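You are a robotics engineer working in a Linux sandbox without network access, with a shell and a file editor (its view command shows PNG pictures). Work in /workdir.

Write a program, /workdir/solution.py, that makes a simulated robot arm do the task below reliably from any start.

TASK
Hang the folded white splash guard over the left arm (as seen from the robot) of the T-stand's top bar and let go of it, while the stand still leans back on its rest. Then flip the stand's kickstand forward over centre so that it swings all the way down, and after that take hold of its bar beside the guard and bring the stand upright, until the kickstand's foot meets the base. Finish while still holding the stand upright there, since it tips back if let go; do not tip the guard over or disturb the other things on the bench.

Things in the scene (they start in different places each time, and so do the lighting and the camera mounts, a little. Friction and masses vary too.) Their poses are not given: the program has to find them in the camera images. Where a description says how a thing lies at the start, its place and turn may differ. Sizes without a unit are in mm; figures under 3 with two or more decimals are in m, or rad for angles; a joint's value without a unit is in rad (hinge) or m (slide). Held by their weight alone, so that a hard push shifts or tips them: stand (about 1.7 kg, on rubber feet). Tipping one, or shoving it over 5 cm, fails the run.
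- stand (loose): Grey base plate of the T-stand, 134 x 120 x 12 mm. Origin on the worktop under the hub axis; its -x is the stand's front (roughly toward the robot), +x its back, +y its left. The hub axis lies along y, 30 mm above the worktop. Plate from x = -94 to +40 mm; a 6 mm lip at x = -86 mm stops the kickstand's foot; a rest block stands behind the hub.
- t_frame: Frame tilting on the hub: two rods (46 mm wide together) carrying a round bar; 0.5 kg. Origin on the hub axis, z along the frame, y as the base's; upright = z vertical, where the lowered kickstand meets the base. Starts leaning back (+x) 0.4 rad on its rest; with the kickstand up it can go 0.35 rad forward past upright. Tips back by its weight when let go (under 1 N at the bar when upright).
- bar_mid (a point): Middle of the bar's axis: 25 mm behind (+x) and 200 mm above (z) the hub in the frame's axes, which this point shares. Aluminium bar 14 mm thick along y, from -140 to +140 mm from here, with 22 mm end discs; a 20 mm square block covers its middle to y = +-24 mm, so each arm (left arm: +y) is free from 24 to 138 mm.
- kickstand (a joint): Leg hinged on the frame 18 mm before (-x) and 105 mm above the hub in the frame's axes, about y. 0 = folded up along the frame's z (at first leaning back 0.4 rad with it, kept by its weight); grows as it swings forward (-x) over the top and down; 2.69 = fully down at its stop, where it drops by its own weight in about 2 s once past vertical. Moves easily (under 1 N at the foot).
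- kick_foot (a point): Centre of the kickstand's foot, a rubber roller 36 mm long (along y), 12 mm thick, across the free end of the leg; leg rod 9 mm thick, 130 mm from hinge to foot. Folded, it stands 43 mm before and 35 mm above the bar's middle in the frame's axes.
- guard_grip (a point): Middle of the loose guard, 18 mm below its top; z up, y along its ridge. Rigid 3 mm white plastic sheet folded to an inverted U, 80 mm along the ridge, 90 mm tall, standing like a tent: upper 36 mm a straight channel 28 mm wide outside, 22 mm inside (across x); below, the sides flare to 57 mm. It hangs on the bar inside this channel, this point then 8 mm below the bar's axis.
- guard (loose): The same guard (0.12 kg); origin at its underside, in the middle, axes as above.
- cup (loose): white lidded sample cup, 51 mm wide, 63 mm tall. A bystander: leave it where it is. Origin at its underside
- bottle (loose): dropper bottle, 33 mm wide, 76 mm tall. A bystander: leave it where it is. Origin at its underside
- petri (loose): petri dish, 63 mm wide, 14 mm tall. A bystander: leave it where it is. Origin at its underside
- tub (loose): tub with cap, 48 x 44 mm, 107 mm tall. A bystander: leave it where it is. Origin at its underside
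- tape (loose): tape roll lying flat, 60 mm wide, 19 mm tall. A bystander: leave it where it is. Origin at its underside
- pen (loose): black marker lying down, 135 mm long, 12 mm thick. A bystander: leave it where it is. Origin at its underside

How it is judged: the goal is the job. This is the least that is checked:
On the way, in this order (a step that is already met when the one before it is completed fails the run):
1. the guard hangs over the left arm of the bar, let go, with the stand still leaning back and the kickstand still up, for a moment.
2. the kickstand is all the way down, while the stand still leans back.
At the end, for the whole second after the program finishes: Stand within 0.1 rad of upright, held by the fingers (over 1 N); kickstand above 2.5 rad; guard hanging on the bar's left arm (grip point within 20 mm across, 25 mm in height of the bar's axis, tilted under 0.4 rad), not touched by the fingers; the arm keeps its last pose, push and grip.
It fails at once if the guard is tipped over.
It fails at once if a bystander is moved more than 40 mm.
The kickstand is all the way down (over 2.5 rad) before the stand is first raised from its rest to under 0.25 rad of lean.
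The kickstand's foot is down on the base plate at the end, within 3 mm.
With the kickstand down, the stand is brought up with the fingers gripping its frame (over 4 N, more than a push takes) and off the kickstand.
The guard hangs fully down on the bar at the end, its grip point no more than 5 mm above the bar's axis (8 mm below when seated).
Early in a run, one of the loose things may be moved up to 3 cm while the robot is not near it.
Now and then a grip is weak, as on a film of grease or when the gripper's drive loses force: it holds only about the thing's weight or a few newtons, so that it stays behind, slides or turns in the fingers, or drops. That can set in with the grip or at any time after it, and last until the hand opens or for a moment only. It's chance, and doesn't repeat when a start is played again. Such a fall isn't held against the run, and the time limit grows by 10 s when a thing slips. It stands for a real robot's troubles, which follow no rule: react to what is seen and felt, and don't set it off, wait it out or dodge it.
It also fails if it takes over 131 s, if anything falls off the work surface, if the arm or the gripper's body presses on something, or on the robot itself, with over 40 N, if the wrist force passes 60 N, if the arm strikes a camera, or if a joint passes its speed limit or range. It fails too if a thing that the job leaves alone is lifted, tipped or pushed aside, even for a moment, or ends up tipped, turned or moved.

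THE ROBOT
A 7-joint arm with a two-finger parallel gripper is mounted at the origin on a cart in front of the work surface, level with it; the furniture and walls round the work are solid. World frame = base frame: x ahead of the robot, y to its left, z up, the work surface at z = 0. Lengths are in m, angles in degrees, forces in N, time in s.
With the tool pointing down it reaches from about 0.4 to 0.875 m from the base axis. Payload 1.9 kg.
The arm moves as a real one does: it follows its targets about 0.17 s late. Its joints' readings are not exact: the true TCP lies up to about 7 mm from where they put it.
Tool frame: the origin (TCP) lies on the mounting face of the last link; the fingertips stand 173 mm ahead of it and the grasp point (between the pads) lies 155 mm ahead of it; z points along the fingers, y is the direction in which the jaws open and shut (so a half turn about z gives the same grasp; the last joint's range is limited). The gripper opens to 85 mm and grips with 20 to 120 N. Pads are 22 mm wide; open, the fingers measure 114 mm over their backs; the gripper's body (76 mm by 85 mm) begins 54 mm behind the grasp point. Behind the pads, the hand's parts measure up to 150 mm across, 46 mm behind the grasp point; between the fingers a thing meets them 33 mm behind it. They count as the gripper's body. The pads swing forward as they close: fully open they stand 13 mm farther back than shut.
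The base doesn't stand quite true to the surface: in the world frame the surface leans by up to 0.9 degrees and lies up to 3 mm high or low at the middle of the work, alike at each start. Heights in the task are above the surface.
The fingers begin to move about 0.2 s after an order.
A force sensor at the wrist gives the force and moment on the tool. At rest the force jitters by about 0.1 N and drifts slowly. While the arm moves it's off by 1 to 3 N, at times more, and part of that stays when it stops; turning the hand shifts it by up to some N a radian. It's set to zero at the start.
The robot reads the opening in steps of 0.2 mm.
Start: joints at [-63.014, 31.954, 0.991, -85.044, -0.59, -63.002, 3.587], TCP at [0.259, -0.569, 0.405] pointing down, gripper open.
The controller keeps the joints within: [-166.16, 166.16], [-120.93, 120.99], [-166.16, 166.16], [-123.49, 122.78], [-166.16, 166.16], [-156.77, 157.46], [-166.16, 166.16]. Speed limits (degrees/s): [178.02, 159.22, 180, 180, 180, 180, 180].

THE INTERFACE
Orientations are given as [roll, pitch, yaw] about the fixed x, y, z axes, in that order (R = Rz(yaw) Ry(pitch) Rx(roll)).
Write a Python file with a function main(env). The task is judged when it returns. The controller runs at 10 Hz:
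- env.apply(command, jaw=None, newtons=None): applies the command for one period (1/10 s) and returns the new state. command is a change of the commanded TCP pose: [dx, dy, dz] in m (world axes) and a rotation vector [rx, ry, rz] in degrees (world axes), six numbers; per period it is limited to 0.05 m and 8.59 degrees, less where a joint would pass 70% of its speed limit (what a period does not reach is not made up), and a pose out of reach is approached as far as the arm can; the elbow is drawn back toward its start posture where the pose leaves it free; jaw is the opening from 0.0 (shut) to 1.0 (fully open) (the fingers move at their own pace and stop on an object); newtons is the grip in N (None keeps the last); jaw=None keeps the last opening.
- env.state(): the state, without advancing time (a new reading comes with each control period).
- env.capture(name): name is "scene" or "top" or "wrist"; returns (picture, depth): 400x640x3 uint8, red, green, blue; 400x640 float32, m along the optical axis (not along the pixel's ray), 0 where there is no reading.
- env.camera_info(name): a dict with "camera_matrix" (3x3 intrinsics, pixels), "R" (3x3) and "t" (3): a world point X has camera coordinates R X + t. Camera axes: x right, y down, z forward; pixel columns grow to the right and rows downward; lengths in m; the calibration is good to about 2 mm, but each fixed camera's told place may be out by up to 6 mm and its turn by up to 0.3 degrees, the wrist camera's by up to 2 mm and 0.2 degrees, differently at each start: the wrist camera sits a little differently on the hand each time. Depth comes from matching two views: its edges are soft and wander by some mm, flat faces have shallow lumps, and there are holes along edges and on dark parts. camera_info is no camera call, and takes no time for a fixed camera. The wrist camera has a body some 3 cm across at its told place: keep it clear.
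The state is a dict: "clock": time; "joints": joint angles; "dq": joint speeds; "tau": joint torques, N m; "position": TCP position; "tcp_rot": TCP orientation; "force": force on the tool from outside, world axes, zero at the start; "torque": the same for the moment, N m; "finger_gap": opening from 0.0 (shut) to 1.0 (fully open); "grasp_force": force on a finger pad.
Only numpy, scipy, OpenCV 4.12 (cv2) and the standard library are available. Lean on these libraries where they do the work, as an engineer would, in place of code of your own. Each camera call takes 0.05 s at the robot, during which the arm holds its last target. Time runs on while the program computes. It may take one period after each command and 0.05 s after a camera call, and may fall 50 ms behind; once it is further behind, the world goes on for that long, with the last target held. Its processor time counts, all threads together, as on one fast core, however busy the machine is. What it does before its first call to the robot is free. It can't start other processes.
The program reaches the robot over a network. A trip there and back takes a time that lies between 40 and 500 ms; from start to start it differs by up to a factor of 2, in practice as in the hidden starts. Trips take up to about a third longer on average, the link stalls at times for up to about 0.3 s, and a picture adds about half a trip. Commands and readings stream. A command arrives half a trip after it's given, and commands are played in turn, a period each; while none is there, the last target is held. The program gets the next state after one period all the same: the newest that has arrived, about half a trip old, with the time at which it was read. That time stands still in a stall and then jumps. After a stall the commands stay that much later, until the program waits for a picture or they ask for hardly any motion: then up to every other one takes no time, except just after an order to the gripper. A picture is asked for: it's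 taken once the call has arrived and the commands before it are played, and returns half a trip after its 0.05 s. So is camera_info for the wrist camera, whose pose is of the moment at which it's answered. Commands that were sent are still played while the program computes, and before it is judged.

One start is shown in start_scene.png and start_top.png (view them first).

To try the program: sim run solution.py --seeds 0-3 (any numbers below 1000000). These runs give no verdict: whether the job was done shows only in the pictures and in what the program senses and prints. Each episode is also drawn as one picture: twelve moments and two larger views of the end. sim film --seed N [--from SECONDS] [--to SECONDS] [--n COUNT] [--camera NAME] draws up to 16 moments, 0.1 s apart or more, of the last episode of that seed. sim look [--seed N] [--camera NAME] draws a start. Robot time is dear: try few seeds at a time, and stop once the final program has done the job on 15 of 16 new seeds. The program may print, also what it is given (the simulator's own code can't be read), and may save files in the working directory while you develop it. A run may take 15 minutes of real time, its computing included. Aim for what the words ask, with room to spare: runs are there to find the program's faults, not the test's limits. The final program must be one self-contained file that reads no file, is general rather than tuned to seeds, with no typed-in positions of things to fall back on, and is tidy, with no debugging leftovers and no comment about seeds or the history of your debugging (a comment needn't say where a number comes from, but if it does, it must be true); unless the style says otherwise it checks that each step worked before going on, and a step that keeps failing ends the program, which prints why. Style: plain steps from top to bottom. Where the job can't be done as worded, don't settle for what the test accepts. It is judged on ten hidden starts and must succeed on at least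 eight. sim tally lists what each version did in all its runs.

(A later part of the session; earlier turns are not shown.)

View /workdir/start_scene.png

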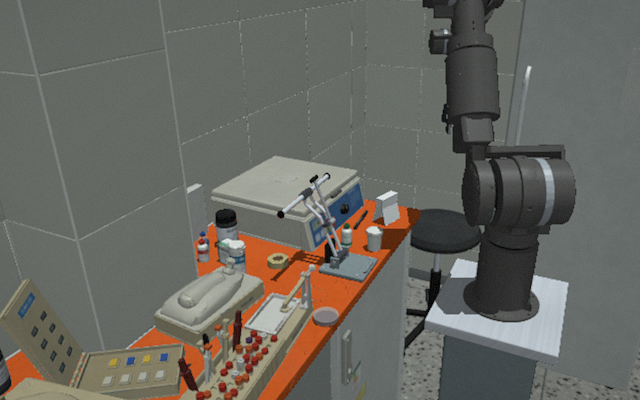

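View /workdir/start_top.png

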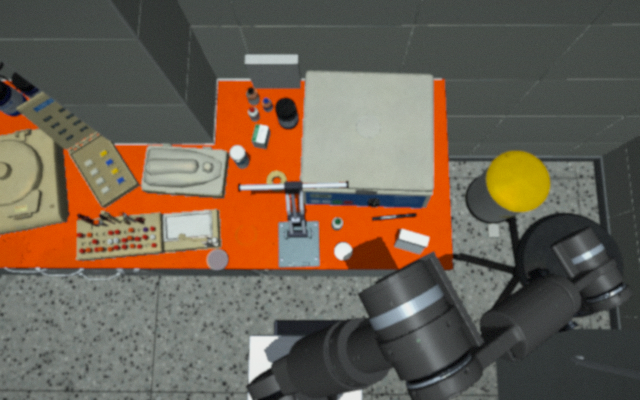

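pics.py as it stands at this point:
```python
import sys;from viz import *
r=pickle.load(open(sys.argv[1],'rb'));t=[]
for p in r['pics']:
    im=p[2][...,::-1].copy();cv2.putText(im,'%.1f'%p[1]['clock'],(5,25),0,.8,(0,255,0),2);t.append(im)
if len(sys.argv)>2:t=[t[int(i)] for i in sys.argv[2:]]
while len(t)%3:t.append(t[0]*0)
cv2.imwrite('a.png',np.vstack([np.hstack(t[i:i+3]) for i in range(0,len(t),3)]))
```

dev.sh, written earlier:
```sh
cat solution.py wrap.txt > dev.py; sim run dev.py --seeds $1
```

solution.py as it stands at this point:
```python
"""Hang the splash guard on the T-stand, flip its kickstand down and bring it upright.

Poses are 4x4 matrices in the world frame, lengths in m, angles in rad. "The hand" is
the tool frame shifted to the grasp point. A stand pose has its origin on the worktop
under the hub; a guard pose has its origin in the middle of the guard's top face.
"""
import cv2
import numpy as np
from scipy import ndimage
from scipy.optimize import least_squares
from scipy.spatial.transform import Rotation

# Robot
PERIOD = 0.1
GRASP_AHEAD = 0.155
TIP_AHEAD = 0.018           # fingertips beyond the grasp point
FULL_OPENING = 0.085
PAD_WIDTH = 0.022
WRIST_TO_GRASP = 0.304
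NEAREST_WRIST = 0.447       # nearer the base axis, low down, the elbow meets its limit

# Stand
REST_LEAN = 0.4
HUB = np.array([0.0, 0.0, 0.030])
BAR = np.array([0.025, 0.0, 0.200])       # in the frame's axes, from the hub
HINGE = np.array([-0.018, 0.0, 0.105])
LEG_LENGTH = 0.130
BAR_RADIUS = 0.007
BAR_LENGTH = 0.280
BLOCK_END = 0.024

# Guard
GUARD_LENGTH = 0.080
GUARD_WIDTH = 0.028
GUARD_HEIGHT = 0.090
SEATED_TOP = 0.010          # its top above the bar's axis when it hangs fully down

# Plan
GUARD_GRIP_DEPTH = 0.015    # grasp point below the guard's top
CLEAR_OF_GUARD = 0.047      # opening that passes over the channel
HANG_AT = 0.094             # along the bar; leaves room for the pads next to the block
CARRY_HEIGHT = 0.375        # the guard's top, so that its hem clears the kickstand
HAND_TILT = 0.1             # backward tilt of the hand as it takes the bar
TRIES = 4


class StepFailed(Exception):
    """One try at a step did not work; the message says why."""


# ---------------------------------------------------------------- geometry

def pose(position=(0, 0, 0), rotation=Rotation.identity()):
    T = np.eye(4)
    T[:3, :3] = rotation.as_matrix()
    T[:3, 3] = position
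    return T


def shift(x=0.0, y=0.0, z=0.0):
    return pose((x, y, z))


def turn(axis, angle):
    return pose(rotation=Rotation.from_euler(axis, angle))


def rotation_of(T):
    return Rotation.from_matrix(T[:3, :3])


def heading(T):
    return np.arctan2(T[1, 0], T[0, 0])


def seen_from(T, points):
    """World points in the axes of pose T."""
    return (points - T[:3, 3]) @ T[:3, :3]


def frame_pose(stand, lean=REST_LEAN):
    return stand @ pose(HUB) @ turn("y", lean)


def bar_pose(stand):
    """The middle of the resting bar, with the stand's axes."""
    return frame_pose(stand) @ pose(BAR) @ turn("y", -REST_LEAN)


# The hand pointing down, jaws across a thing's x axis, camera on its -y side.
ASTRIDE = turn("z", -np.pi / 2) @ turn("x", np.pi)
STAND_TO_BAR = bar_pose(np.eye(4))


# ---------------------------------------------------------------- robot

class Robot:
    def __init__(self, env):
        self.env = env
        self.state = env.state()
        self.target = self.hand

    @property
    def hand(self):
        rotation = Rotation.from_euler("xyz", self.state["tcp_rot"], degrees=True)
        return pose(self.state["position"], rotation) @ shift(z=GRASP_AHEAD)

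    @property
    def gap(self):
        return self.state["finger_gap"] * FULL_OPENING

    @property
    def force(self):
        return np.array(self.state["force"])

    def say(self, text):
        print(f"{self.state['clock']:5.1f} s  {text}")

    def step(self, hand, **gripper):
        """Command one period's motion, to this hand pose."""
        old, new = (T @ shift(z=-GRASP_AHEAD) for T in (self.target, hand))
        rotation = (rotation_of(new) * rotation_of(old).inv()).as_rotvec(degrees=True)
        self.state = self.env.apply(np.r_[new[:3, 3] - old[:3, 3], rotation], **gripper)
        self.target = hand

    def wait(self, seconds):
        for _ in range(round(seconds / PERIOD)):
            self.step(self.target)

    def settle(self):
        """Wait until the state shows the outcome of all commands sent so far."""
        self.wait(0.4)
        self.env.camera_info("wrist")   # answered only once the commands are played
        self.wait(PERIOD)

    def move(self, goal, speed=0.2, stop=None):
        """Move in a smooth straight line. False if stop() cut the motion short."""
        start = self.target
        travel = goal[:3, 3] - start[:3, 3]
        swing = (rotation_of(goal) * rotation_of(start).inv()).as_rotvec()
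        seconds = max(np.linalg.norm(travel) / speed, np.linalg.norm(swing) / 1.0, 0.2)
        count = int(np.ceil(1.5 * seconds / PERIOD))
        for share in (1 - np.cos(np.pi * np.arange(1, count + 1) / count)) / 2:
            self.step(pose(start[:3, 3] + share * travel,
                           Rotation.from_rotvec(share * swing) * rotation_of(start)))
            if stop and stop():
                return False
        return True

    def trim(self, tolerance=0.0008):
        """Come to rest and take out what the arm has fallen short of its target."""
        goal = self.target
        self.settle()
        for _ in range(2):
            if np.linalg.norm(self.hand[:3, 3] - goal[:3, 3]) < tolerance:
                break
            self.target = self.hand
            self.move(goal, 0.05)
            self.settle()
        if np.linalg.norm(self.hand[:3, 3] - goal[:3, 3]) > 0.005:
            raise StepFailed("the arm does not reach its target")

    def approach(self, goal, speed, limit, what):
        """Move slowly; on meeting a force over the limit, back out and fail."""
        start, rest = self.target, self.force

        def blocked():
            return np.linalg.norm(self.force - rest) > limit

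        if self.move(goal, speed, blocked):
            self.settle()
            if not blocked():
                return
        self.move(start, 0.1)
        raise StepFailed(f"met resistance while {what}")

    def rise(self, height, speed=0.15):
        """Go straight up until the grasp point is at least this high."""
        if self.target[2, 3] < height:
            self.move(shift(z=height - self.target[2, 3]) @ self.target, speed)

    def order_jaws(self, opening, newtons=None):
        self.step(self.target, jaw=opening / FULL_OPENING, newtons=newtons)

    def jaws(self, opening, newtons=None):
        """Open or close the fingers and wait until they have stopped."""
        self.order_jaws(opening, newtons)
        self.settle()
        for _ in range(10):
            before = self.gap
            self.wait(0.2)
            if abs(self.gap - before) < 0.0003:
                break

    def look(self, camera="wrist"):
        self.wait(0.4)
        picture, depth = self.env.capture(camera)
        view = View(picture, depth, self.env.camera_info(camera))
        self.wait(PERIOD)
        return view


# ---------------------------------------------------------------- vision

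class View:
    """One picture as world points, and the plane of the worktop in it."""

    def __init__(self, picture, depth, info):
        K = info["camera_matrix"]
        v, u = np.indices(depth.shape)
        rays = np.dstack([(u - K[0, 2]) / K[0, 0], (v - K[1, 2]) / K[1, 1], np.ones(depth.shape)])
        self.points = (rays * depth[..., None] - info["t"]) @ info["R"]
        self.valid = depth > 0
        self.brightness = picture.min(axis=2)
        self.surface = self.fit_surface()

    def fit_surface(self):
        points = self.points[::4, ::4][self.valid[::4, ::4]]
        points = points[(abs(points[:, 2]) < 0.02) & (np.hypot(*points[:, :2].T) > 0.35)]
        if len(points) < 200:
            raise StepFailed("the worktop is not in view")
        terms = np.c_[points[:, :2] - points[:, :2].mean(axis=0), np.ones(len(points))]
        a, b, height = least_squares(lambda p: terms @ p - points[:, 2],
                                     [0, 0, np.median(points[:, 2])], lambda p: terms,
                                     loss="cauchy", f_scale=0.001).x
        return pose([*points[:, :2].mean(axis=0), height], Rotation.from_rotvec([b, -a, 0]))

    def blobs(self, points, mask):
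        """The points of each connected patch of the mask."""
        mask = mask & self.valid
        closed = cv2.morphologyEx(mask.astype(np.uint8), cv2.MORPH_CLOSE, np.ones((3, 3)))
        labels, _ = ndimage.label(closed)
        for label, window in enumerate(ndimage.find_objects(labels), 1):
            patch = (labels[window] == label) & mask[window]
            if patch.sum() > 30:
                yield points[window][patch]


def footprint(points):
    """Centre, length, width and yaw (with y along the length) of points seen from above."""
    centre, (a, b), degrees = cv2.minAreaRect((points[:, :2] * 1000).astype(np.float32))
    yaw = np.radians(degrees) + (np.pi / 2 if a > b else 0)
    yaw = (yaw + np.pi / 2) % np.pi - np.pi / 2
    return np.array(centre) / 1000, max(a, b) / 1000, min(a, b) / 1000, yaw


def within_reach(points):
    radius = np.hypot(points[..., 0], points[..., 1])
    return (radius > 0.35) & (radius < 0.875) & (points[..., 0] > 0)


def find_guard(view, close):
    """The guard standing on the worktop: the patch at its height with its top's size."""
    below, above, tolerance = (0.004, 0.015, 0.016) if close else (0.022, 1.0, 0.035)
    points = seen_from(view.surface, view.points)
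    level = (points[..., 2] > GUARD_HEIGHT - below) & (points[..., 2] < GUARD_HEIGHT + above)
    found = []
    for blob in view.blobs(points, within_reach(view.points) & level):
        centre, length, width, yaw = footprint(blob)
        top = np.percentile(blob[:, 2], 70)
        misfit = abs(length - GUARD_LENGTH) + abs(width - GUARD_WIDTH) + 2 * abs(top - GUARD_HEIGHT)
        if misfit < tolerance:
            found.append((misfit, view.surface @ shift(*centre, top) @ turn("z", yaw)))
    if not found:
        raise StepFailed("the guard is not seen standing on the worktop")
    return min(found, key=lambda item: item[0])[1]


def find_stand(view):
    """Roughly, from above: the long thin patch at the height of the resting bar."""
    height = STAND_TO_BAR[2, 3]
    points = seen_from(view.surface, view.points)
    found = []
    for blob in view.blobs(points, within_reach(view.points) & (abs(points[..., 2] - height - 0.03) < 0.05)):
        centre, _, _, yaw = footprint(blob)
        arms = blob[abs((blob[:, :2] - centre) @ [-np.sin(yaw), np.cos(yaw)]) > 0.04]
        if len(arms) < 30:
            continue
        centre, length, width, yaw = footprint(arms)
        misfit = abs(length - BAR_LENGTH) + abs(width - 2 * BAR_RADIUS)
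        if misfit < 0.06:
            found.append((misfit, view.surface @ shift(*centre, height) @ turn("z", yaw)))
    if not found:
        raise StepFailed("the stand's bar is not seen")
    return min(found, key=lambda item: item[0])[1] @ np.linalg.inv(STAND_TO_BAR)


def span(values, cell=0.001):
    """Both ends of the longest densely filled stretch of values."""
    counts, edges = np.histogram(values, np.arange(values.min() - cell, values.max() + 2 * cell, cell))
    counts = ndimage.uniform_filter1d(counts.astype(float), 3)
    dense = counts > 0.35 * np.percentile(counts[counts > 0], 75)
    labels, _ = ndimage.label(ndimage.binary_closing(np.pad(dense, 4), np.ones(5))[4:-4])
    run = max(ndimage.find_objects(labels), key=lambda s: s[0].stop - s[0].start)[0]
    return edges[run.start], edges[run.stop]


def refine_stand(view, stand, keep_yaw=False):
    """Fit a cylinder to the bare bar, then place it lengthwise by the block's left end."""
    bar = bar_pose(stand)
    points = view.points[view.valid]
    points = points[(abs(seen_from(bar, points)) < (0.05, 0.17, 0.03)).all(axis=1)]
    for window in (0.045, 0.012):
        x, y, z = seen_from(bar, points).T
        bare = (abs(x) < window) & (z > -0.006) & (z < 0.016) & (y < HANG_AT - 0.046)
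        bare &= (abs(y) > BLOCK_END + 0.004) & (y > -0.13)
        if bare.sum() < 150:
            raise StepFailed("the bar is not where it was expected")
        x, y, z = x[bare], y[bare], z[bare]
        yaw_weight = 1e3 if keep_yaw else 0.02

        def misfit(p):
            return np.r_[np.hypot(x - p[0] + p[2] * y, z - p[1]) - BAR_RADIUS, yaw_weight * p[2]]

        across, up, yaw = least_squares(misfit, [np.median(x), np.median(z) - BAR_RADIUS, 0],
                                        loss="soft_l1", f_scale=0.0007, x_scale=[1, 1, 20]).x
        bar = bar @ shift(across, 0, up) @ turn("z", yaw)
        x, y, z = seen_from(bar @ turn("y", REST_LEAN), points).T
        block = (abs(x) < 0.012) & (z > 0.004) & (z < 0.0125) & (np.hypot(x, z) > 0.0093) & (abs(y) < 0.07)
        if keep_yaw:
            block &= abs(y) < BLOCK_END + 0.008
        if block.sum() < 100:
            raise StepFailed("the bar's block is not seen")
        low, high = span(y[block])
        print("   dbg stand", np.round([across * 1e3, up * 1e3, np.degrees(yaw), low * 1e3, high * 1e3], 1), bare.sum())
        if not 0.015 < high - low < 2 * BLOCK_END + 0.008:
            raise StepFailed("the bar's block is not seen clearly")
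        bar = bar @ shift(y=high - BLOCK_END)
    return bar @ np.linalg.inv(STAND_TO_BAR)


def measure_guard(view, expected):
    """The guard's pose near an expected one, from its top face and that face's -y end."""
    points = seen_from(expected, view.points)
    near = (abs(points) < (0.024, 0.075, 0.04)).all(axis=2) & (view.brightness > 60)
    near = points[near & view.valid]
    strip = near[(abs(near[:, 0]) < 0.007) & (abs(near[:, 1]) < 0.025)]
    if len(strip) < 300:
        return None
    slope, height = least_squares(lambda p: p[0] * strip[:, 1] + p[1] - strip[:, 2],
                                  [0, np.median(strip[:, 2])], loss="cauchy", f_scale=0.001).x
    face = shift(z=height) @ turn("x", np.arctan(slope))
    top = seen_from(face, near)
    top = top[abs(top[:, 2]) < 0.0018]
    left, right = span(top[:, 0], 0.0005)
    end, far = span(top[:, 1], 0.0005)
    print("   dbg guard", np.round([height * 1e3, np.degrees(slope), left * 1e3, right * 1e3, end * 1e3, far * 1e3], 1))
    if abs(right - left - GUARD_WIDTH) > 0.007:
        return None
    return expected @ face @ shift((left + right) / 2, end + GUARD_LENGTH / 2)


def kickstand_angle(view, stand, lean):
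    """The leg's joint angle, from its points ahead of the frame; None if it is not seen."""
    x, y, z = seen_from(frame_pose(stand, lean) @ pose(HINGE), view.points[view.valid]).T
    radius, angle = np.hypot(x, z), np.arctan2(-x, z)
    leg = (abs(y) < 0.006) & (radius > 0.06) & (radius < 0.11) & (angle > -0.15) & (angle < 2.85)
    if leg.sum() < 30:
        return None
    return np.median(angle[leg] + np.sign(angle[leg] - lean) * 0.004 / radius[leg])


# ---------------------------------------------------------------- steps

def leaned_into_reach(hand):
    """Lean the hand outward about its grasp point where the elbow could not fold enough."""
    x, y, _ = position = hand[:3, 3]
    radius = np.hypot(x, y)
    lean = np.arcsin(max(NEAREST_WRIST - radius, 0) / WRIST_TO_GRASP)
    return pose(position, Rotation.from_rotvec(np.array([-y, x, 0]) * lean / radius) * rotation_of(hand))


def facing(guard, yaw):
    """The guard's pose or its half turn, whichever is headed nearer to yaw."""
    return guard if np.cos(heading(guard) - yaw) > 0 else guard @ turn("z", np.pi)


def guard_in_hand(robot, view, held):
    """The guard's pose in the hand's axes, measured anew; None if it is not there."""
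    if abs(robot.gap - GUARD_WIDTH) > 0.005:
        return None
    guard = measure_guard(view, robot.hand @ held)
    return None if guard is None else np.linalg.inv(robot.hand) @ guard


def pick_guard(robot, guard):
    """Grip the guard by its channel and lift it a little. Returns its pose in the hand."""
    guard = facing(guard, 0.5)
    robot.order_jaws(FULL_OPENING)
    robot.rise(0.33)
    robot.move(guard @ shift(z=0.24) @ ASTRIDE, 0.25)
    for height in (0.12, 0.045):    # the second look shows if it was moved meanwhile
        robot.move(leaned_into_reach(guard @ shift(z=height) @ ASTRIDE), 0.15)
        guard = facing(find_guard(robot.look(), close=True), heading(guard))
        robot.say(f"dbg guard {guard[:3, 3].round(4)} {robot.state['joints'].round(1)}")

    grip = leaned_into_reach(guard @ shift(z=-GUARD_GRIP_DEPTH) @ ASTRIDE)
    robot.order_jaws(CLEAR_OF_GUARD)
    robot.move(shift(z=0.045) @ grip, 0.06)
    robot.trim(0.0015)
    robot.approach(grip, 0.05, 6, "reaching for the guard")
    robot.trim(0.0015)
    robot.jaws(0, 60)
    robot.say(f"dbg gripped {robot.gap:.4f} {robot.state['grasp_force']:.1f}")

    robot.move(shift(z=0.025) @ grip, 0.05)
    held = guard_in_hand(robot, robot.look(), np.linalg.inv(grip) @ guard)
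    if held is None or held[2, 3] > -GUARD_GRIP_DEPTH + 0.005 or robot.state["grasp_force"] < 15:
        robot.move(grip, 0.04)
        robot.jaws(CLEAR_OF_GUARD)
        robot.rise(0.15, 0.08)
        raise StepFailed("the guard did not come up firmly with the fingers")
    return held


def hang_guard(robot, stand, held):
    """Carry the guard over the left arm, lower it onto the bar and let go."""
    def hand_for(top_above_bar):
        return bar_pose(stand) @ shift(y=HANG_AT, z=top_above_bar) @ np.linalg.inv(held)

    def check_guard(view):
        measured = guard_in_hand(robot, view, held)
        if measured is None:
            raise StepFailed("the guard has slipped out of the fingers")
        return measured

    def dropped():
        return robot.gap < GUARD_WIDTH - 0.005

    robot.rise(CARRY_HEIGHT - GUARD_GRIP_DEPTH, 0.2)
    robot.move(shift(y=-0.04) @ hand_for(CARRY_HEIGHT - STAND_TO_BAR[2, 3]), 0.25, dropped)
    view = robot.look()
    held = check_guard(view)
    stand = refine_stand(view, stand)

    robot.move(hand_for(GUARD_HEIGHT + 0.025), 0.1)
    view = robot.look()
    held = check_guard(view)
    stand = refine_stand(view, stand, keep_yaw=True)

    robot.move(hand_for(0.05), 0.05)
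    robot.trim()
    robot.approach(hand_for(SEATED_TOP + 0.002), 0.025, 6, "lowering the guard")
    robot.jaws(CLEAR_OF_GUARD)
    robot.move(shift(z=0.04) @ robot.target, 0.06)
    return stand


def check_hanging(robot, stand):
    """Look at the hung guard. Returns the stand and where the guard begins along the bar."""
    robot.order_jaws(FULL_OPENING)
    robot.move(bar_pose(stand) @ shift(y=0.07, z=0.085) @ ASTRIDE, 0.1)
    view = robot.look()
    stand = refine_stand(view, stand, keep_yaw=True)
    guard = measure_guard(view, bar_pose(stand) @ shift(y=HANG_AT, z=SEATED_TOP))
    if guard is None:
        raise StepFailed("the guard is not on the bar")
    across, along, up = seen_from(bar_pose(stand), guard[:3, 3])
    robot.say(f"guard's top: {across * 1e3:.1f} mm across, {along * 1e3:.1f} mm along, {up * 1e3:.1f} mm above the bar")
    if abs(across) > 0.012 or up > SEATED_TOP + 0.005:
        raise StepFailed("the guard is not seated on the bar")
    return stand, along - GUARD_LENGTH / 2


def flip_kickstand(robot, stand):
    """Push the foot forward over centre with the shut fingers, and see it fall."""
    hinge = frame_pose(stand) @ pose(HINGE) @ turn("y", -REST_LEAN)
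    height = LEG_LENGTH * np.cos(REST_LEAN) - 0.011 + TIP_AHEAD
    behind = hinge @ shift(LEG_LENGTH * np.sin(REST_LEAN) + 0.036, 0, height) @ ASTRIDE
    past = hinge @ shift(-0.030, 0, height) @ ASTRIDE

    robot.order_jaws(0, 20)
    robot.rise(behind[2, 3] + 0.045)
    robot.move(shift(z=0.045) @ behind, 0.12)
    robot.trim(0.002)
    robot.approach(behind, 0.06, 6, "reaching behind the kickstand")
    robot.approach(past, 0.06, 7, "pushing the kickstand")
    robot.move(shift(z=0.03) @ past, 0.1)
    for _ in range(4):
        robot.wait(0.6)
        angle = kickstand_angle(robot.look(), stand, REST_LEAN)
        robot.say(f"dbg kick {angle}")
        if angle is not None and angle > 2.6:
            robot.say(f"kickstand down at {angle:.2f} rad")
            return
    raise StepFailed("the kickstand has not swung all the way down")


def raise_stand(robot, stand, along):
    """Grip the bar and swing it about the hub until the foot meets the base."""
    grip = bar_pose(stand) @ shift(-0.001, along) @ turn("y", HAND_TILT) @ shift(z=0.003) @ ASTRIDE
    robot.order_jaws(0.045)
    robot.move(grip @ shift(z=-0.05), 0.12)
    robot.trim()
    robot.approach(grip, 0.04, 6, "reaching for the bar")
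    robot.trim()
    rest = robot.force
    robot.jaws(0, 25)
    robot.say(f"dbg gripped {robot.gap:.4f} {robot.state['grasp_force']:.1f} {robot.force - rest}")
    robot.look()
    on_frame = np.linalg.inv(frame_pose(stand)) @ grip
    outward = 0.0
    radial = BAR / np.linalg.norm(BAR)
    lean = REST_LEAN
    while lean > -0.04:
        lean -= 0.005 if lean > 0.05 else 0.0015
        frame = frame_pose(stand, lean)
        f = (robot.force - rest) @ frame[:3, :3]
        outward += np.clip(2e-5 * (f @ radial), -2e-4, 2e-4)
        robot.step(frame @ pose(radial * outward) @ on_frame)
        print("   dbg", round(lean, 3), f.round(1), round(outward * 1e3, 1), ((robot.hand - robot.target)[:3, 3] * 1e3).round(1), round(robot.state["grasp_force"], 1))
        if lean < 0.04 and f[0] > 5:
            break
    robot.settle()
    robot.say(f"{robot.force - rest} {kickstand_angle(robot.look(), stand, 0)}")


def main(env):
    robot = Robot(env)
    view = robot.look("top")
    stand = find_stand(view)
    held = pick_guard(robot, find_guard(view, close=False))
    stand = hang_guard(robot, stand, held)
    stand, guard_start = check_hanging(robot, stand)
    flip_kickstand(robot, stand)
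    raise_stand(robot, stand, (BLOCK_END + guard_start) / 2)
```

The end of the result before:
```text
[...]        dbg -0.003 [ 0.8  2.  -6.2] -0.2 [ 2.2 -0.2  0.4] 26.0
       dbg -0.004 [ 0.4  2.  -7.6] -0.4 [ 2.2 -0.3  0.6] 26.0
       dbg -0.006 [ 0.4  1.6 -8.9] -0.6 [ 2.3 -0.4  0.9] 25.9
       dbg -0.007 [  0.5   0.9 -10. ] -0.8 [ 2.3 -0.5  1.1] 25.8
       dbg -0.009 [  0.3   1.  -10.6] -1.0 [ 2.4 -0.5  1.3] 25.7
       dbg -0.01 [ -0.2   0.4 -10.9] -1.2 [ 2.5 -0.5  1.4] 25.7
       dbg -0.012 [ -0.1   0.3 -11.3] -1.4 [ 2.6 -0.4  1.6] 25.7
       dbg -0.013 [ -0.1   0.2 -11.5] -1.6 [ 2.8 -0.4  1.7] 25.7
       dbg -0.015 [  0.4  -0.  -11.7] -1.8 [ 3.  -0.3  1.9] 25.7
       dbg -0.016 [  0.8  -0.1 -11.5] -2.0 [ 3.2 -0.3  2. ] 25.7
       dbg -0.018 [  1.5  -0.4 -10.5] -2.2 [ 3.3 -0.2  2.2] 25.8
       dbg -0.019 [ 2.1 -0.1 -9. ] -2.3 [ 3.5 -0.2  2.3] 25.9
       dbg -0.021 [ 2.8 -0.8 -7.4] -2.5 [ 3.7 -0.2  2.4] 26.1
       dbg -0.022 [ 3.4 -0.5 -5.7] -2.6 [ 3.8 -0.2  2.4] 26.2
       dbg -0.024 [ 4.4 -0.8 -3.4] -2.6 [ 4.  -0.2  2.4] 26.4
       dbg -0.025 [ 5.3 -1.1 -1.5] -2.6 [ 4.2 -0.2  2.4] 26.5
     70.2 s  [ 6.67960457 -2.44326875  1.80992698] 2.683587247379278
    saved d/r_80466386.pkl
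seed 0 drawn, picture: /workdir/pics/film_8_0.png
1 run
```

```bash
cd /workdir; python3 pics.py d/r_80466386.pkl 5 6 7 8 9; python3 -c "
import pickle
for c,k,st in pickle.load(open('d/r_80466386.pkl','rb'))['log']:
  if 52<st['clock']<57.3: print(round(st['clock'],1),(c[:3]*1e3).round(1),k,round(st['finger_gap']*85,1),round(st['grasp_force'],1),st['force'].round(1),(st['position']*1e3).round(2))"
```

View /workdir/a.png

View /workdir/pics/film_8_0.png

```text
52.1 [0. 0. 0.] {} 44.9 0.0 [ 0.6 -0.4 -0.3] [577.5  108.4  364.87]
52.2 [ 0.2 -0.   0. ] {} 44.9 0.0 [ 0.6 -0.6 -0.3] [577.49 108.4  364.87]
52.3 [ 0.4 -0.1  0.1] {} 44.9 0.0 [ 0.6 -0.5 -0.4] [577.49 108.4  364.87]
52.4 [ 0.4 -0.1  0.1] {} 44.9 0.0 [ 0.6 -0.5 -0.3] [577.49 108.4  364.86]
52.5 [ 0.2 -0.   0. ] {} 44.9 0.0 [ 0.7 -0.5 -0.4] [577.49 108.4  364.86]
52.6 [0. 0. 0.] {} 44.9 0.0 [ 0.6 -0.6 -0.4] [577.49 108.4  364.86]
52.7 [0. 0. 0.] {} 44.9 0.0 [ 0.8 -0.5 -0.4] [577.49 108.4  364.86]
52.8 [0. 0. 0.] {} 44.9 0.0 [ 1.1 -0.4 -0.4] [577.61 108.12 364.95]
52.9 [0. 0. 0.] {} 44.9 0.0 [ 0.9 -0.6  0.1] [577.65 108.07 364.84]
53.2 [0. 0. 0.] {} 44.9 0.0 [ 1.1 -0.2  0.2] [577.81 107.63 364.3 ]
53.3 [0.1 0.1 0.1] {} 44.9 0.0 [ 1.3 -0.5 -0.2] [577.92 107.07 364.3 ]
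53.4 [0.3 0.2 0.3] {} 44.9 0.0 [ 0.9 -0.3 -0.2] [577.96 106.82 364.3 ]
53.5 [0.3 0.2 0.3] {} 44.9 0.0 [ 0.3 -0.2  0.1] [577.97 107.37 364.22]
53.6 [0.1 0.1 0.1] {} 44.9 0.0 [ 0.8 -0.2  0. ] [577.97 107.55 364.2 ]
53.7 [0. 0. 0.] {} 44.9 0.0 [ 0.9 -0.3 -0.1] [577.99 107.51 364.18]
53.8 [0. 0. 0.] {} 44.9 0.0 [ 0.7 -0.3  0.1] [578.87 107.74 364.91]
53.9 [0. 0. 0.] {} 44.9 0.0 [ 0.7 -0.5  0.2] [579.39 107.92 365.34]
54.0 [0. 0. 0.] {} 44.9 0.0 [ 0.7 -0.5 -0.2] [579.56 107.99 365.47]
54.3 [0. 0. 0.] {} 44.9 0.0 [ 0.8 -0.4  0.2] [579.69 108.05 365.56]
54.4 [0. 0. 0.] {'jaw': 0.0, 'newtons': 25} 44.9 0.0 [ 0.8 -0.4  0.2] [579.7  108.05 365.56]
54.5 [0. 0. 0.] {} 44.9 0.0 [ 0.7 -0.4 -0.1] [579.63 108.04 365.58]
54.6 [0. 0. 0.] {} 44.9 0.0 [ 0.7 -0.5  0. ] [579.56 108.03 365.58]
54.7 [0. 0. 0.] {} 44.9 0.0 [ 0.7 -0.5  0. ] [579.56 108.03 365.58]
54.8 [0. 0. 0.] {} 33.1 0.0 [ 0.6 -0.5 -0.1] [579.56 108.04 365.58]
55.1 [0. 0. 0.] {} 12.7 26.6 [ 2.6 -0.9 -2. ] [579.82 107.95 365.75]
55.2 [0. 0. 0.] {} 12.7 26.6 [ 2.6 -0.8 -2.1] [579.82 107.95 365.75]
55.3 [0. 0. 0.] {} 12.7 26.6 [ 2.7 -0.7 -1.9] [579.82 107.95 365.75]
55.4 [0. 0. 0.] {} 12.7 26.6 [ 2.6 -0.7 -2. ] [579.82 107.95 365.75]
55.5 [0. 0. 0.] {} 12.7 26.6 [ 2.8 -0.8 -2. ] [579.82 107.95 365.75]
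55.6 [0. 0. 0.] {} 12.7 26.6 [ 2.7 -0.7 -1.9] [579.82 107.95 365.75]
55.7 [0. 0. 0.] {} 12.7 26.6 [ 2.6 -0.7 -1.9] [579.82 107.95 365.75]
56.4 [0. 0. 0.] {} 12.7 26.0 [-1.  -3.3 -8. ] [579.53 108.34 366.09]
56.5 [-1.7  0.3  0.4] {} 12.7 25.9 [-1.2 -3.1 -8.4] [579.51 108.34 366.11]
56.6 [-1.7  0.3  0.4] {} 12.7 25.9 [-1.2 -3.  -8.7] [579.5  108.34 366.12]
56.7 [-1.7  0.3  0.4] {} 12.7 25.8 [ -1.8  -2.3 -10. ] [579.48 108.36 366.16]
56.8 [-1.7  0.3  0.4] {} 12.7 25.6 [ -2.2  -1.2 -11.4] [579.37 108.38 366.94]
56.9 [-1.7  0.3  0.4] {} 12.7 25.9 [-0.8  0.8 -8.6] [578.36 108.16 367.42]
57.0 [-1.7  0.3  0.4] {} 12.7 26.2 [ 0.5 -2.4 -5.1] [576.75 108.27 367.81]
57.1 [-1.7  0.3  0.4] {} 12.7 26.4 [ 1.8 -1.2 -3.7] [574.89 108.91 368.37]
57.2 [-1.7  0.3  0.5] {} 12.7 26.7 [ 3.9 -1.3 -0.3] [573.09 109.41 368.83]
57.3 [-1.6  0.3  0.5] {} 12.7 27.0 [ 5.3 -1.7  2.7] [571.48 109.86 369.25]
```

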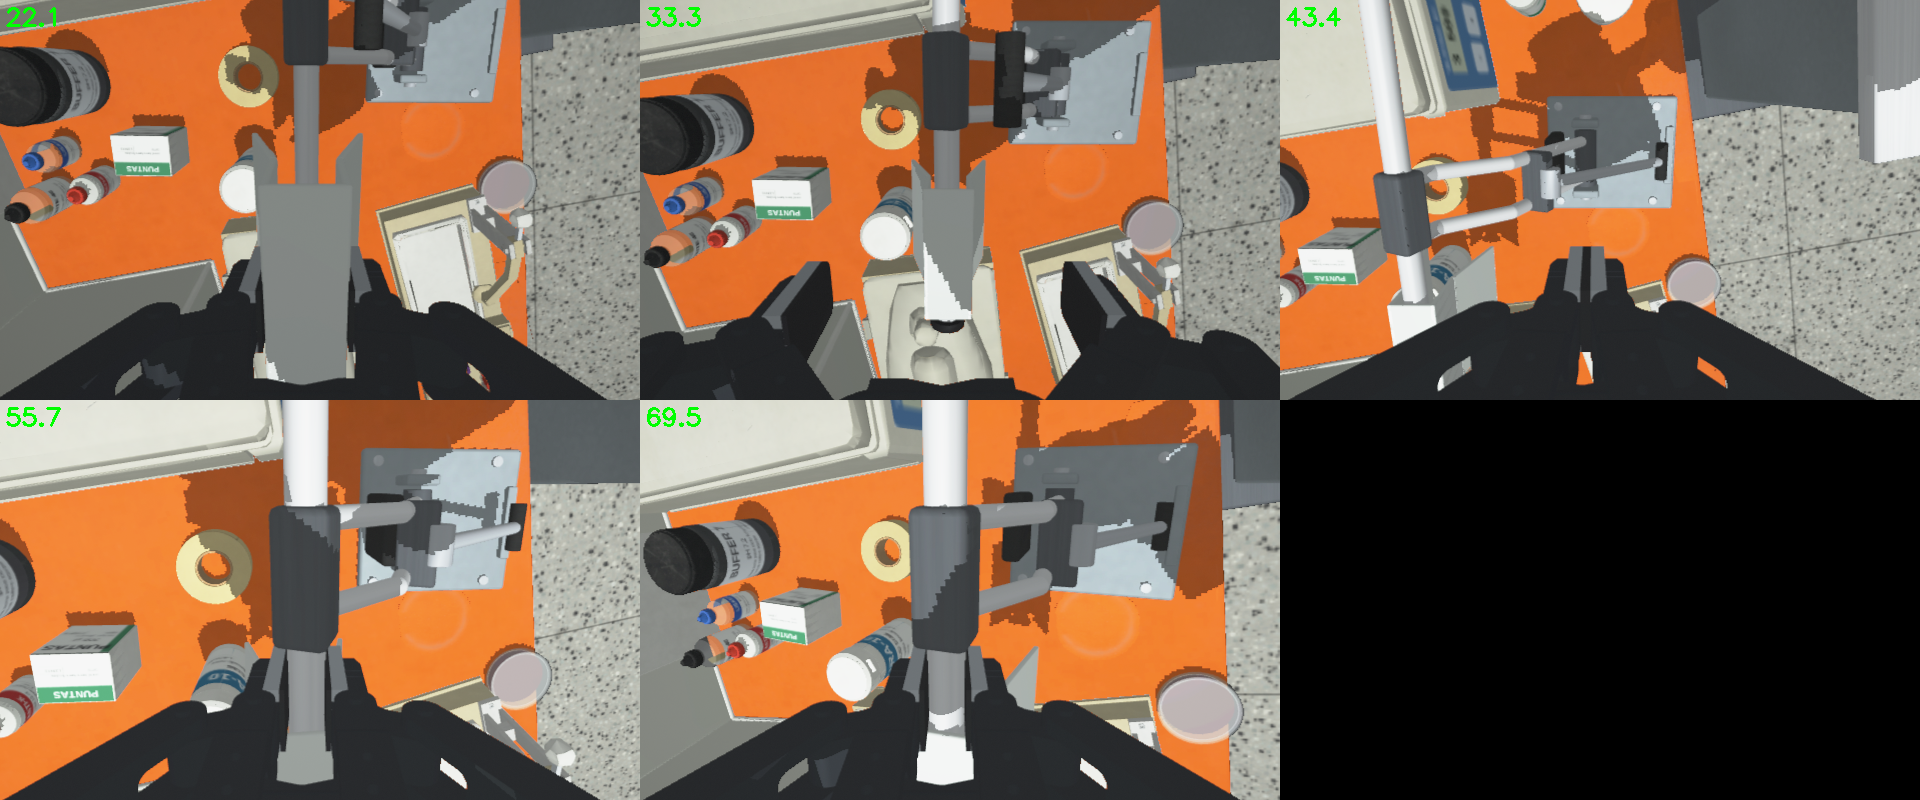

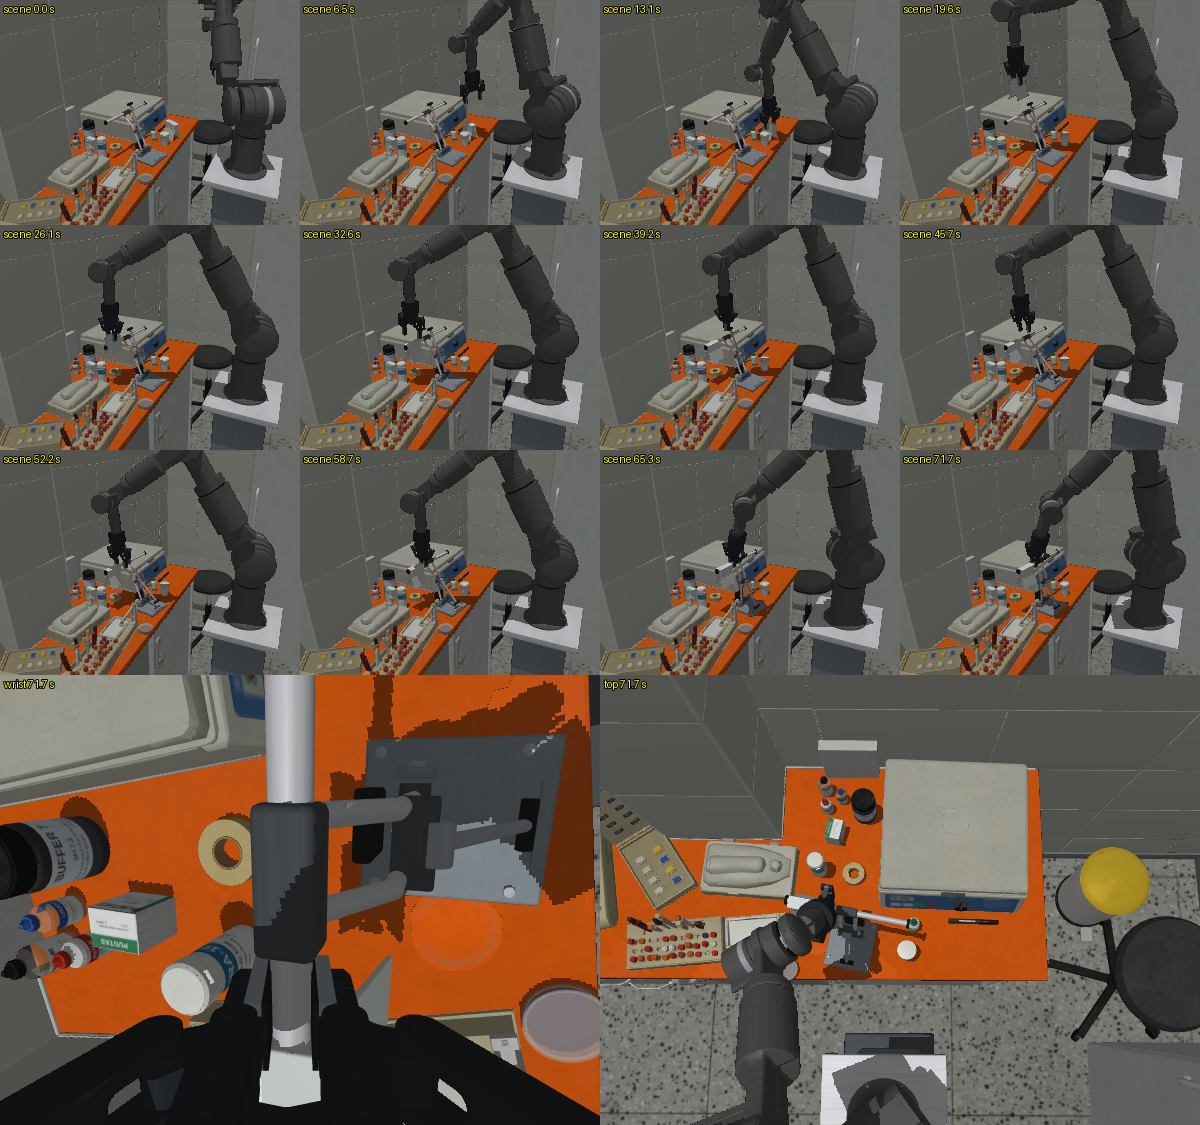

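```bash
cd /workdir; python3 - <<'E'
s=open('solution.py').read()
a=s.index("    def trim(");b=s.index("    def approach(")
s=s[:a]+'''    def arrive(self, tolerance=0.0012):
        """Wait for the servos to close in on the target; make up motion that was cut."""
        goal = self.target
        self.settle()
        if self.shortfall() > 0.004:
            self.target = self.hand
            self.move(goal, 0.05)
            self.settle()
        for _ in range(10):
            if self.shortfall() > tolerance:
                self.wait(PERIOD)
        if self.shortfall() > 0.004:
            raise StepFailed("the arm does not reach its target")

    def shortfall(self):
        return np.linalg.norm(self.hand[:3, 3] - self.target[:3, 3])

'''+s[b:]
s=s.replace("robot.trim(0.0015)\n    robot.jaws","robot.jaws").replace("robot.trim(","robot.arrive(")
a=s.index("def raise_stand(");
s=s[:a]+'''def raise_stand(robot, stand, along):
    """Grip the bar and swing it about the hub until the foot meets the base."""
    def hand_at(lean, outward=0.0):
        bar = frame_pose(stand, lean) @ pose(BAR + outward * RADIAL) @ turn("y", -lean)
        return bar @ shift(-0.001, along, 0.003) @ ASTRIDE

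    robot.order_jaws(0.04)
    robot.move(shift(z=0.05) @ hand_at(REST_LEAN), 0.12)
    robot.arrive()
    robot.approach(hand_at(REST_LEAN), 0.04, 6, "reaching for the bar")
    robot.arrive()
    rest = robot.force
    robot.jaws(0, 25)
    robot.say(f"dbg gripped {robot.gap:.4f} {robot.state['grasp_force']:.1f} {robot.force - rest}")
    outward = 0.0
    lean = REST_LEAN
    while lean > -0.04:
        lean -= 0.005 if lean > 0.05 else 0.0015
        f = (robot.force - rest) @ frame_pose(stand, lean)[:3, :3]
        outward += np.clip(5e-6 * (f @ RADIAL), -1e-4, 1e-4)
        robot.step(hand_at(lean, outward))
        print("   dbg", round(lean, 3), np.round([f @ BACKWARD, f[1], f @ RADIAL], 1), round(outward * 1e3, 1), ((robot.hand - robot.target)[:3, 3] * 1e3).round(1), round(robot.state["grasp_force"], 1))
        if lean < 0.04 and f @ BACKWARD > 5:
            break
    robot.settle()
    robot.say(f"{robot.force - rest} {kickstand_angle(robot.look(), stand, 0)}")


'''+s[s.index("def main("):]
s=s.replace("HINGE = ","RADIAL = BAR / np.linalg.norm(BAR)\nBACKWARD = np.cross([0, 1, 0], RADIAL)    # the way the bar moves as the frame leans back\nHINGE = ")
open('solution.py','w').write(s)
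E
sh dev.sh 1-2 | awk '!/^ *dbg -?0/ || NR%3==0'
```

```text
seed 1: ran (68.23 s)
  peaks (forces smoothed over 0.04 s; joint_speed as a share of its limit): {'wrist_N': 20.75, 'joint_speed': 0.28}
  printed:
      6.1 s  dbg guard [ 0.3969 -0.3243  0.0923] [-3.450e+01  2.390e+01  7.000e-01 -1.072e+02  1.000e-01 -4.910e+01
      4.400e+00]
      8.1 s  dbg guard [ 0.3971 -0.3236  0.0924] [ -35.4   30.3   -0.7 -108.9    1.4  -41.3    0.2]
     12.7 s  dbg gripped 0.0270 58.8
       dbg guard [ -0.4   0.1 -12.6  14.9 -42.1  26.9]
       dbg guard [  0.   -0.1 -13.6  13.9 -40.2  28.8]
       dbg stand [ -1.5   7.2  -0.1 -26.7  20.3] 1636
       dbg stand [ -0.    0.    0.1 -23.   24. ] 1481
       dbg guard [ -0.    0.1 -13.5  13.5 -39.7  29.3]
       dbg stand [ -0.   -0.1   0.  -16.1  22.9] 804
       dbg stand [  0.  -0.   0. -15.  24.] 807
       dbg stand [  0.5   0.5  -0.  -23.   23. ] 1459
       dbg stand [ -0.   0.  -0. -22.  24.] 1406
       dbg guard [  0.8   0.6 -13.8  12.7 -38.5  40.5]
     34.2 s  guard's top: -0.6 mm across, 95.5 mm along, 10.8 mm above the bar
     45.4 s  dbg kick 2.6762648428000024
     45.4 s  kickstand down at 2.68 rad
     52.8 s  dbg gripped 0.0127 27.2 [-0.80164979  0.04705947  1.73425069]
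       dbg 0.385 [-1.7  0.3  1.2] 0.0 [ 2.7  0.3 -0.6] 27.2
       dbg 0.37 [-3.2  1.9 11. ] 0.1 [ 5.2  0.8 -2.4] 28.6
       dbg 0.355 [ 1.8  3.5 16.2] 0.4 [ 7.   1.  -3.5] 28.3
       dbg 0.34 [ 3.7  7.9 14. ] 0.6 [ 7.4  0.6 -3.8] 28.1
       dbg 0.325 [ 4.   7.4 11.8] 0.8 [ 7.7 -0.  -4. ] 27.9
       dbg 0.31 [ 4.5  2.9 11.3] 0.9 [ 7.7  0.2 -4. ] 27.9
       dbg 0.295 [ 5.3 -0.3 10.5] 1.1 [ 7.7  0.5 -4.1] 27.9
       dbg 0.28 [ 4.5 -3.  10.8] 1.3 [ 7.7  0.5 -4. ] 27.9
       dbg 0.265 [ 4.7 -1.  10.4] 1.4 [ 7.7  0.5 -3.9] 27.8
       dbg 0.25 [ 4.5 -0.1 10.3] 1.6 [ 7.9  0.5 -3.8] 27.8
       dbg 0.235 [5.  0.2 9.6] 1.7 [ 7.9  0.5 -3.7] 27.8
       dbg 0.22 [4.6 0.6 9.7] 1.9 [ 7.8  0.4 -3.6] 27.7
       dbg 0.205 [ 4.7 -0.1  9.9] 2.0 [ 7.8  0.5 -3.5] 27.7
       dbg 0.19 [ 3.5  1.3 11.3] 2.2 [ 7.6  0.4 -3.5] 27.7
       dbg 0.175 [3.9 1.  9.8] 2.3 [ 7.3  0.4 -3.5] 27.8
       dbg 0.16 [3.4 0.8 9.7] 2.5 [ 7.3  0.4 -3.6] 27.8
       dbg 0.145 [4.1 0.6 8.2] 2.6 [ 7.   0.4 -3.6] 27.8
       dbg 0.13 [3.2 0.5 7.4] 2.7 [ 6.5  0.3 -3.5] 27.8
       dbg 0.115 [3.8 1.2 7.2] 2.8 [ 6.5  0.3 -3.4] 27.7
       dbg 0.1 [3.3 0.4 6.2] 2.9 [ 6.3  0.3 -3.3] 27.6
       dbg 0.085 [ 1.9  0.  -6. ] 2.9 [ 4.1 -0.  -2.2] 25.9
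       dbg 0.07 [  2.   -0.5 -14.2] 2.7 [ 4.   0.6 -0.5] 25.4
       dbg 0.055 [  2.4  -0.7 -14.8] 2.5 [4.3 0.5 0.3] 25.4
       dbg 0.047 [  2.5  -0.4 -14.2] 2.3 [3.  0.3 0.8] 25.4
       dbg 0.042 [  1.3  -0.1 -12.3] 2.1 [1.6 0.1 1.2] 25.5
       dbg 0.038 [ 2.   0.5 -9.7] 2.0 [1.7 0.2 1.2] 25.8
       dbg 0.033 [ 2.   2.3 -6.5] 1.8 [1.8 0.3 1.2] 26.1
       dbg 0.029 [ 1.8  4.5 -1.5] 1.8 [1.7 0.4 1.2] 26.5
       dbg 0.024 [1.8 4.9 0.2] 1.8 [1.9 0.5 1.2] 26.6
       dbg 0.02 [2.2 4.8 0.5] 1.8 [2.  0.5 1.2] 26.6
       dbg 0.015 [2.4 4.8 0.5] 1.8 [2.  0.5 1.2] 26.5
       dbg 0.011 [2.2 5.1 1.2] 1.8 [1.9 0.5 1.2] 26.6
       dbg 0.006 [2.5 4.9 1. ] 1.8 [1.9 0.5 1.2] 26.5
       dbg 0.002 [2.9 4.4 0.1] 1.8 [2.  0.5 1.3] 26.6
       dbg -0.003 [2.8 5.2 0.8] 1.9 [1.9 0.5 1.3] 26.5
       dbg -0.007 [2.8 4.8 0.5] 1.9 [2.  0.5 1.3] 26.5
       dbg -0.012 [3.  4.6 0.6] 1.9 [2.  0.6 1.3] 26.5
       dbg -0.016 [3.3 5.1 0.9] 1.9 [2.2 0.5 1.3] 26.4
       dbg -0.021 [4.4 4.4 0.1] 1.9 [2.6 0.5 1.4] 26.3
     66.6 s  [ 5.40554889  5.11635494 -2.03026809] 2.673015639195746
    saved d/r_39230602.pkl
seed 2: ran (66.4 s)
  peaks (forces smoothed over 0.04 s; joint_speed as a share of its limit): {'wrist_N': 17.97, 'joint_speed': 0.41}
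  printed:
      6.2 s  dbg guard [ 0.4165 -0.2836  0.0915] [ -27.    24.7   -6.  -104.9    3.5  -50.6   94.2]
      8.2 s  dbg guard [ 0.4166 -0.284   0.0918] [ -27.3   30.6   -5.  -109.1    4.7  -40.8   94.1]
     12.8 s  dbg gripped 0.0272 59.1
       dbg guard [ -1.3   0.  -14.3  13.7 -41.4  27.6]
       dbg guard [  0.   -0.1 -13.5  14.  -40.3  29.2]
       dbg stand [-6.6 -1.7 -2.6  9.5 51.5] 1759
       dbg stand [ -2.4  -0.9   2.  -17.8  25.2] 1810
       dbg guard [ -0.    0.1 -14.1  13.4 -40.   29.5]
       dbg stand [ -0.2   0.2  -0.  -17.5  26.5] 769
       dbg stand [  0.    0.1  -0.  -20.   24. ] 780
       dbg stand [  0.8   0.4   0.  -22.2  23.8] 1514
       dbg stand [  0.  -0.   0. -22.  24.] 1497
       dbg guard [  0.7   0.7 -14.6  11.9 -40.   40.5]
     33.8 s  guard's top: -1.4 mm across, 94.0 mm along, 10.7 mm above the bar
     44.2 s  dbg kick 2.684844464868373
     44.2 s  kickstand down at 2.68 rad
     51.2 s  dbg gripped 0.0129 26.8 [ 5.15751302 -3.23006979  5.08270476]
       dbg 0.395 [ 2.3 -2.3  7.2] 0.0 [ 1.8 -0.3  0.4] 26.8
       dbg 0.38 [ 2.4 -2.4  7.1] 0.1 [ 4.4 -0.7 -1.2] 26.8
       dbg 0.365 [ 2.8 -0.9 15. ] 0.3 [ 7.  -1.2 -2.9] 27.8
       dbg 0.35 [ 3.7  6.  15.6] 0.5 [ 7.4 -1.8 -3.3] 27.4
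       dbg 0.335 [ 3.9  7.5 11.9] 0.7 [ 7.5 -2.9 -3.6] 27.2
       dbg 0.32 [3.7 4.7 9.9] 0.9 [ 7.7 -3.1 -3.8] 27.0
       dbg 0.305 [4.4 1.1 9.6] 1.0 [ 7.7 -2.9 -3.8] 27.0
       dbg 0.29 [ 4.5 -2.  10. ] 1.2 [ 7.9 -2.7 -3.8] 27.0
       dbg 0.275 [ 4.3 -4.7 10.4] 1.4 [ 8.1 -2.3 -3.9] 27.0
       dbg 0.26 [ 4.4 -2.5  9.9] 1.5 [ 8.1 -2.3 -3.8] 27.2
       dbg 0.245 [ 3.9 -3.4  9.2] 1.7 [ 8.2 -2.4 -3.8] 26.8
       dbg 0.23 [ 3.9 -2.7  8.6] 1.8 [ 8.4 -2.4 -3.8] 26.7
       dbg 0.215 [ 3.5 -2.7  8.3] 1.9 [ 8.4 -2.4 -3.6] 26.6
       dbg 0.2 [ 3.3 -2.2  9.3] 2.1 [ 8.4 -2.4 -3.6] 26.5
       dbg 0.185 [ 3.9 -2.1  8.4] 2.2 [ 8.4 -2.5 -3.5] 26.5
       dbg 0.17 [ 4.1 -1.3  7.5] 2.3 [ 8.4 -2.5 -3.3] 26.5
       dbg 0.155 [ 3.  -0.9  8.1] 2.4 [ 8.3 -2.5 -3.2] 26.4
       dbg 0.14 [ 4.  -0.3  7.8] 2.6 [ 8.4 -2.5 -3. ] 26.4
       dbg 0.125 [ 3.2 -0.7  9.3] 2.7 [ 8.1 -2.4 -3.1] 26.4
       dbg 0.11 [ 4.  -1.   7.1] 2.8 [ 7.9 -2.4 -3.1] 26.4
       dbg 0.095 [ 3.  -0.6  6.4] 2.9 [ 7.6 -2.4 -3. ] 26.4
       dbg 0.08 [ 4.7 -0.7  3.4] 3.0 [ 7.4 -2.4 -3. ] 26.4
       dbg 0.065 [ 3.  -0.7  6.4] 3.1 [ 6.4 -2.2 -2.7] 26.0
       dbg 0.05 [ 1.3 -2.5 -9.4] 3.0 [ 3.6 -0.9 -1.4] 24.6
       dbg 0.045 [  1.7  -1.1 -14.1] 2.8 [ 2.  -0.5  0.4] 24.4
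       dbg 0.041 [  1.7  -0.2 -14.1] 2.6 [ 0.8 -0.3  1. ] 24.5
       dbg 0.036 [  1.5   0.4 -11.7] 2.4 [ 0.8 -0.5  1.2] 24.7
       dbg 0.032 [ 1.7  1.3 -9.9] 2.3 [ 1.4 -0.4  1.1] 24.9
       dbg 0.027 [ 1.9  1.8 -7.4] 2.1 [ 1.6 -0.5  1.2] 25.1
       dbg 0.023 [ 1.9  2.9 -4.3] 2.1 [ 1.8 -0.5  1.2] 25.3
       dbg 0.018 [ 1.7  4.2 -2. ] 2.0 [ 1.7 -0.2  1.1] 25.6
       dbg 0.014 [2.1 5.  0.7] 2.0 [ 1.7 -0.2  1.1] 25.7
       dbg 0.009 [2.4 4.8 0.4] 2.0 [ 1.8 -0.3  1.1] 25.8
       dbg 0.005 [1.8 4.9 1.1] 2.0 [ 1.7 -0.4  1.1] 25.8
       dbg 0.0 [2.4 4.9 0.9] 2.0 [ 1.9 -0.4  1.1] 25.7
       dbg -0.004 [2.3 4.9 0.7] 2.1 [ 1.9 -0.4  1.2] 25.7
       dbg -0.009 [2.1 5.3 1.2] 2.1 [ 1.8 -0.5  1.2] 25.7
       dbg -0.013 [3.2 5.2 0.5] 2.1 [ 2.2 -0.6  1.2] 25.6
       dbg -0.018 [4.8 4.8 0.2] 2.1 [ 2.5 -0.7  1.3] 25.5
     64.8 s  [ 6.2532727   2.31866918 -3.30372364] 2.6524123149802428
    saved d/r_45117940.pkl
seed 1 drawn, picture: /workdir/pics/film_10_1.png
seed 2 drawn, picture: /workdir/pics/film_10_2.png
2 run
```

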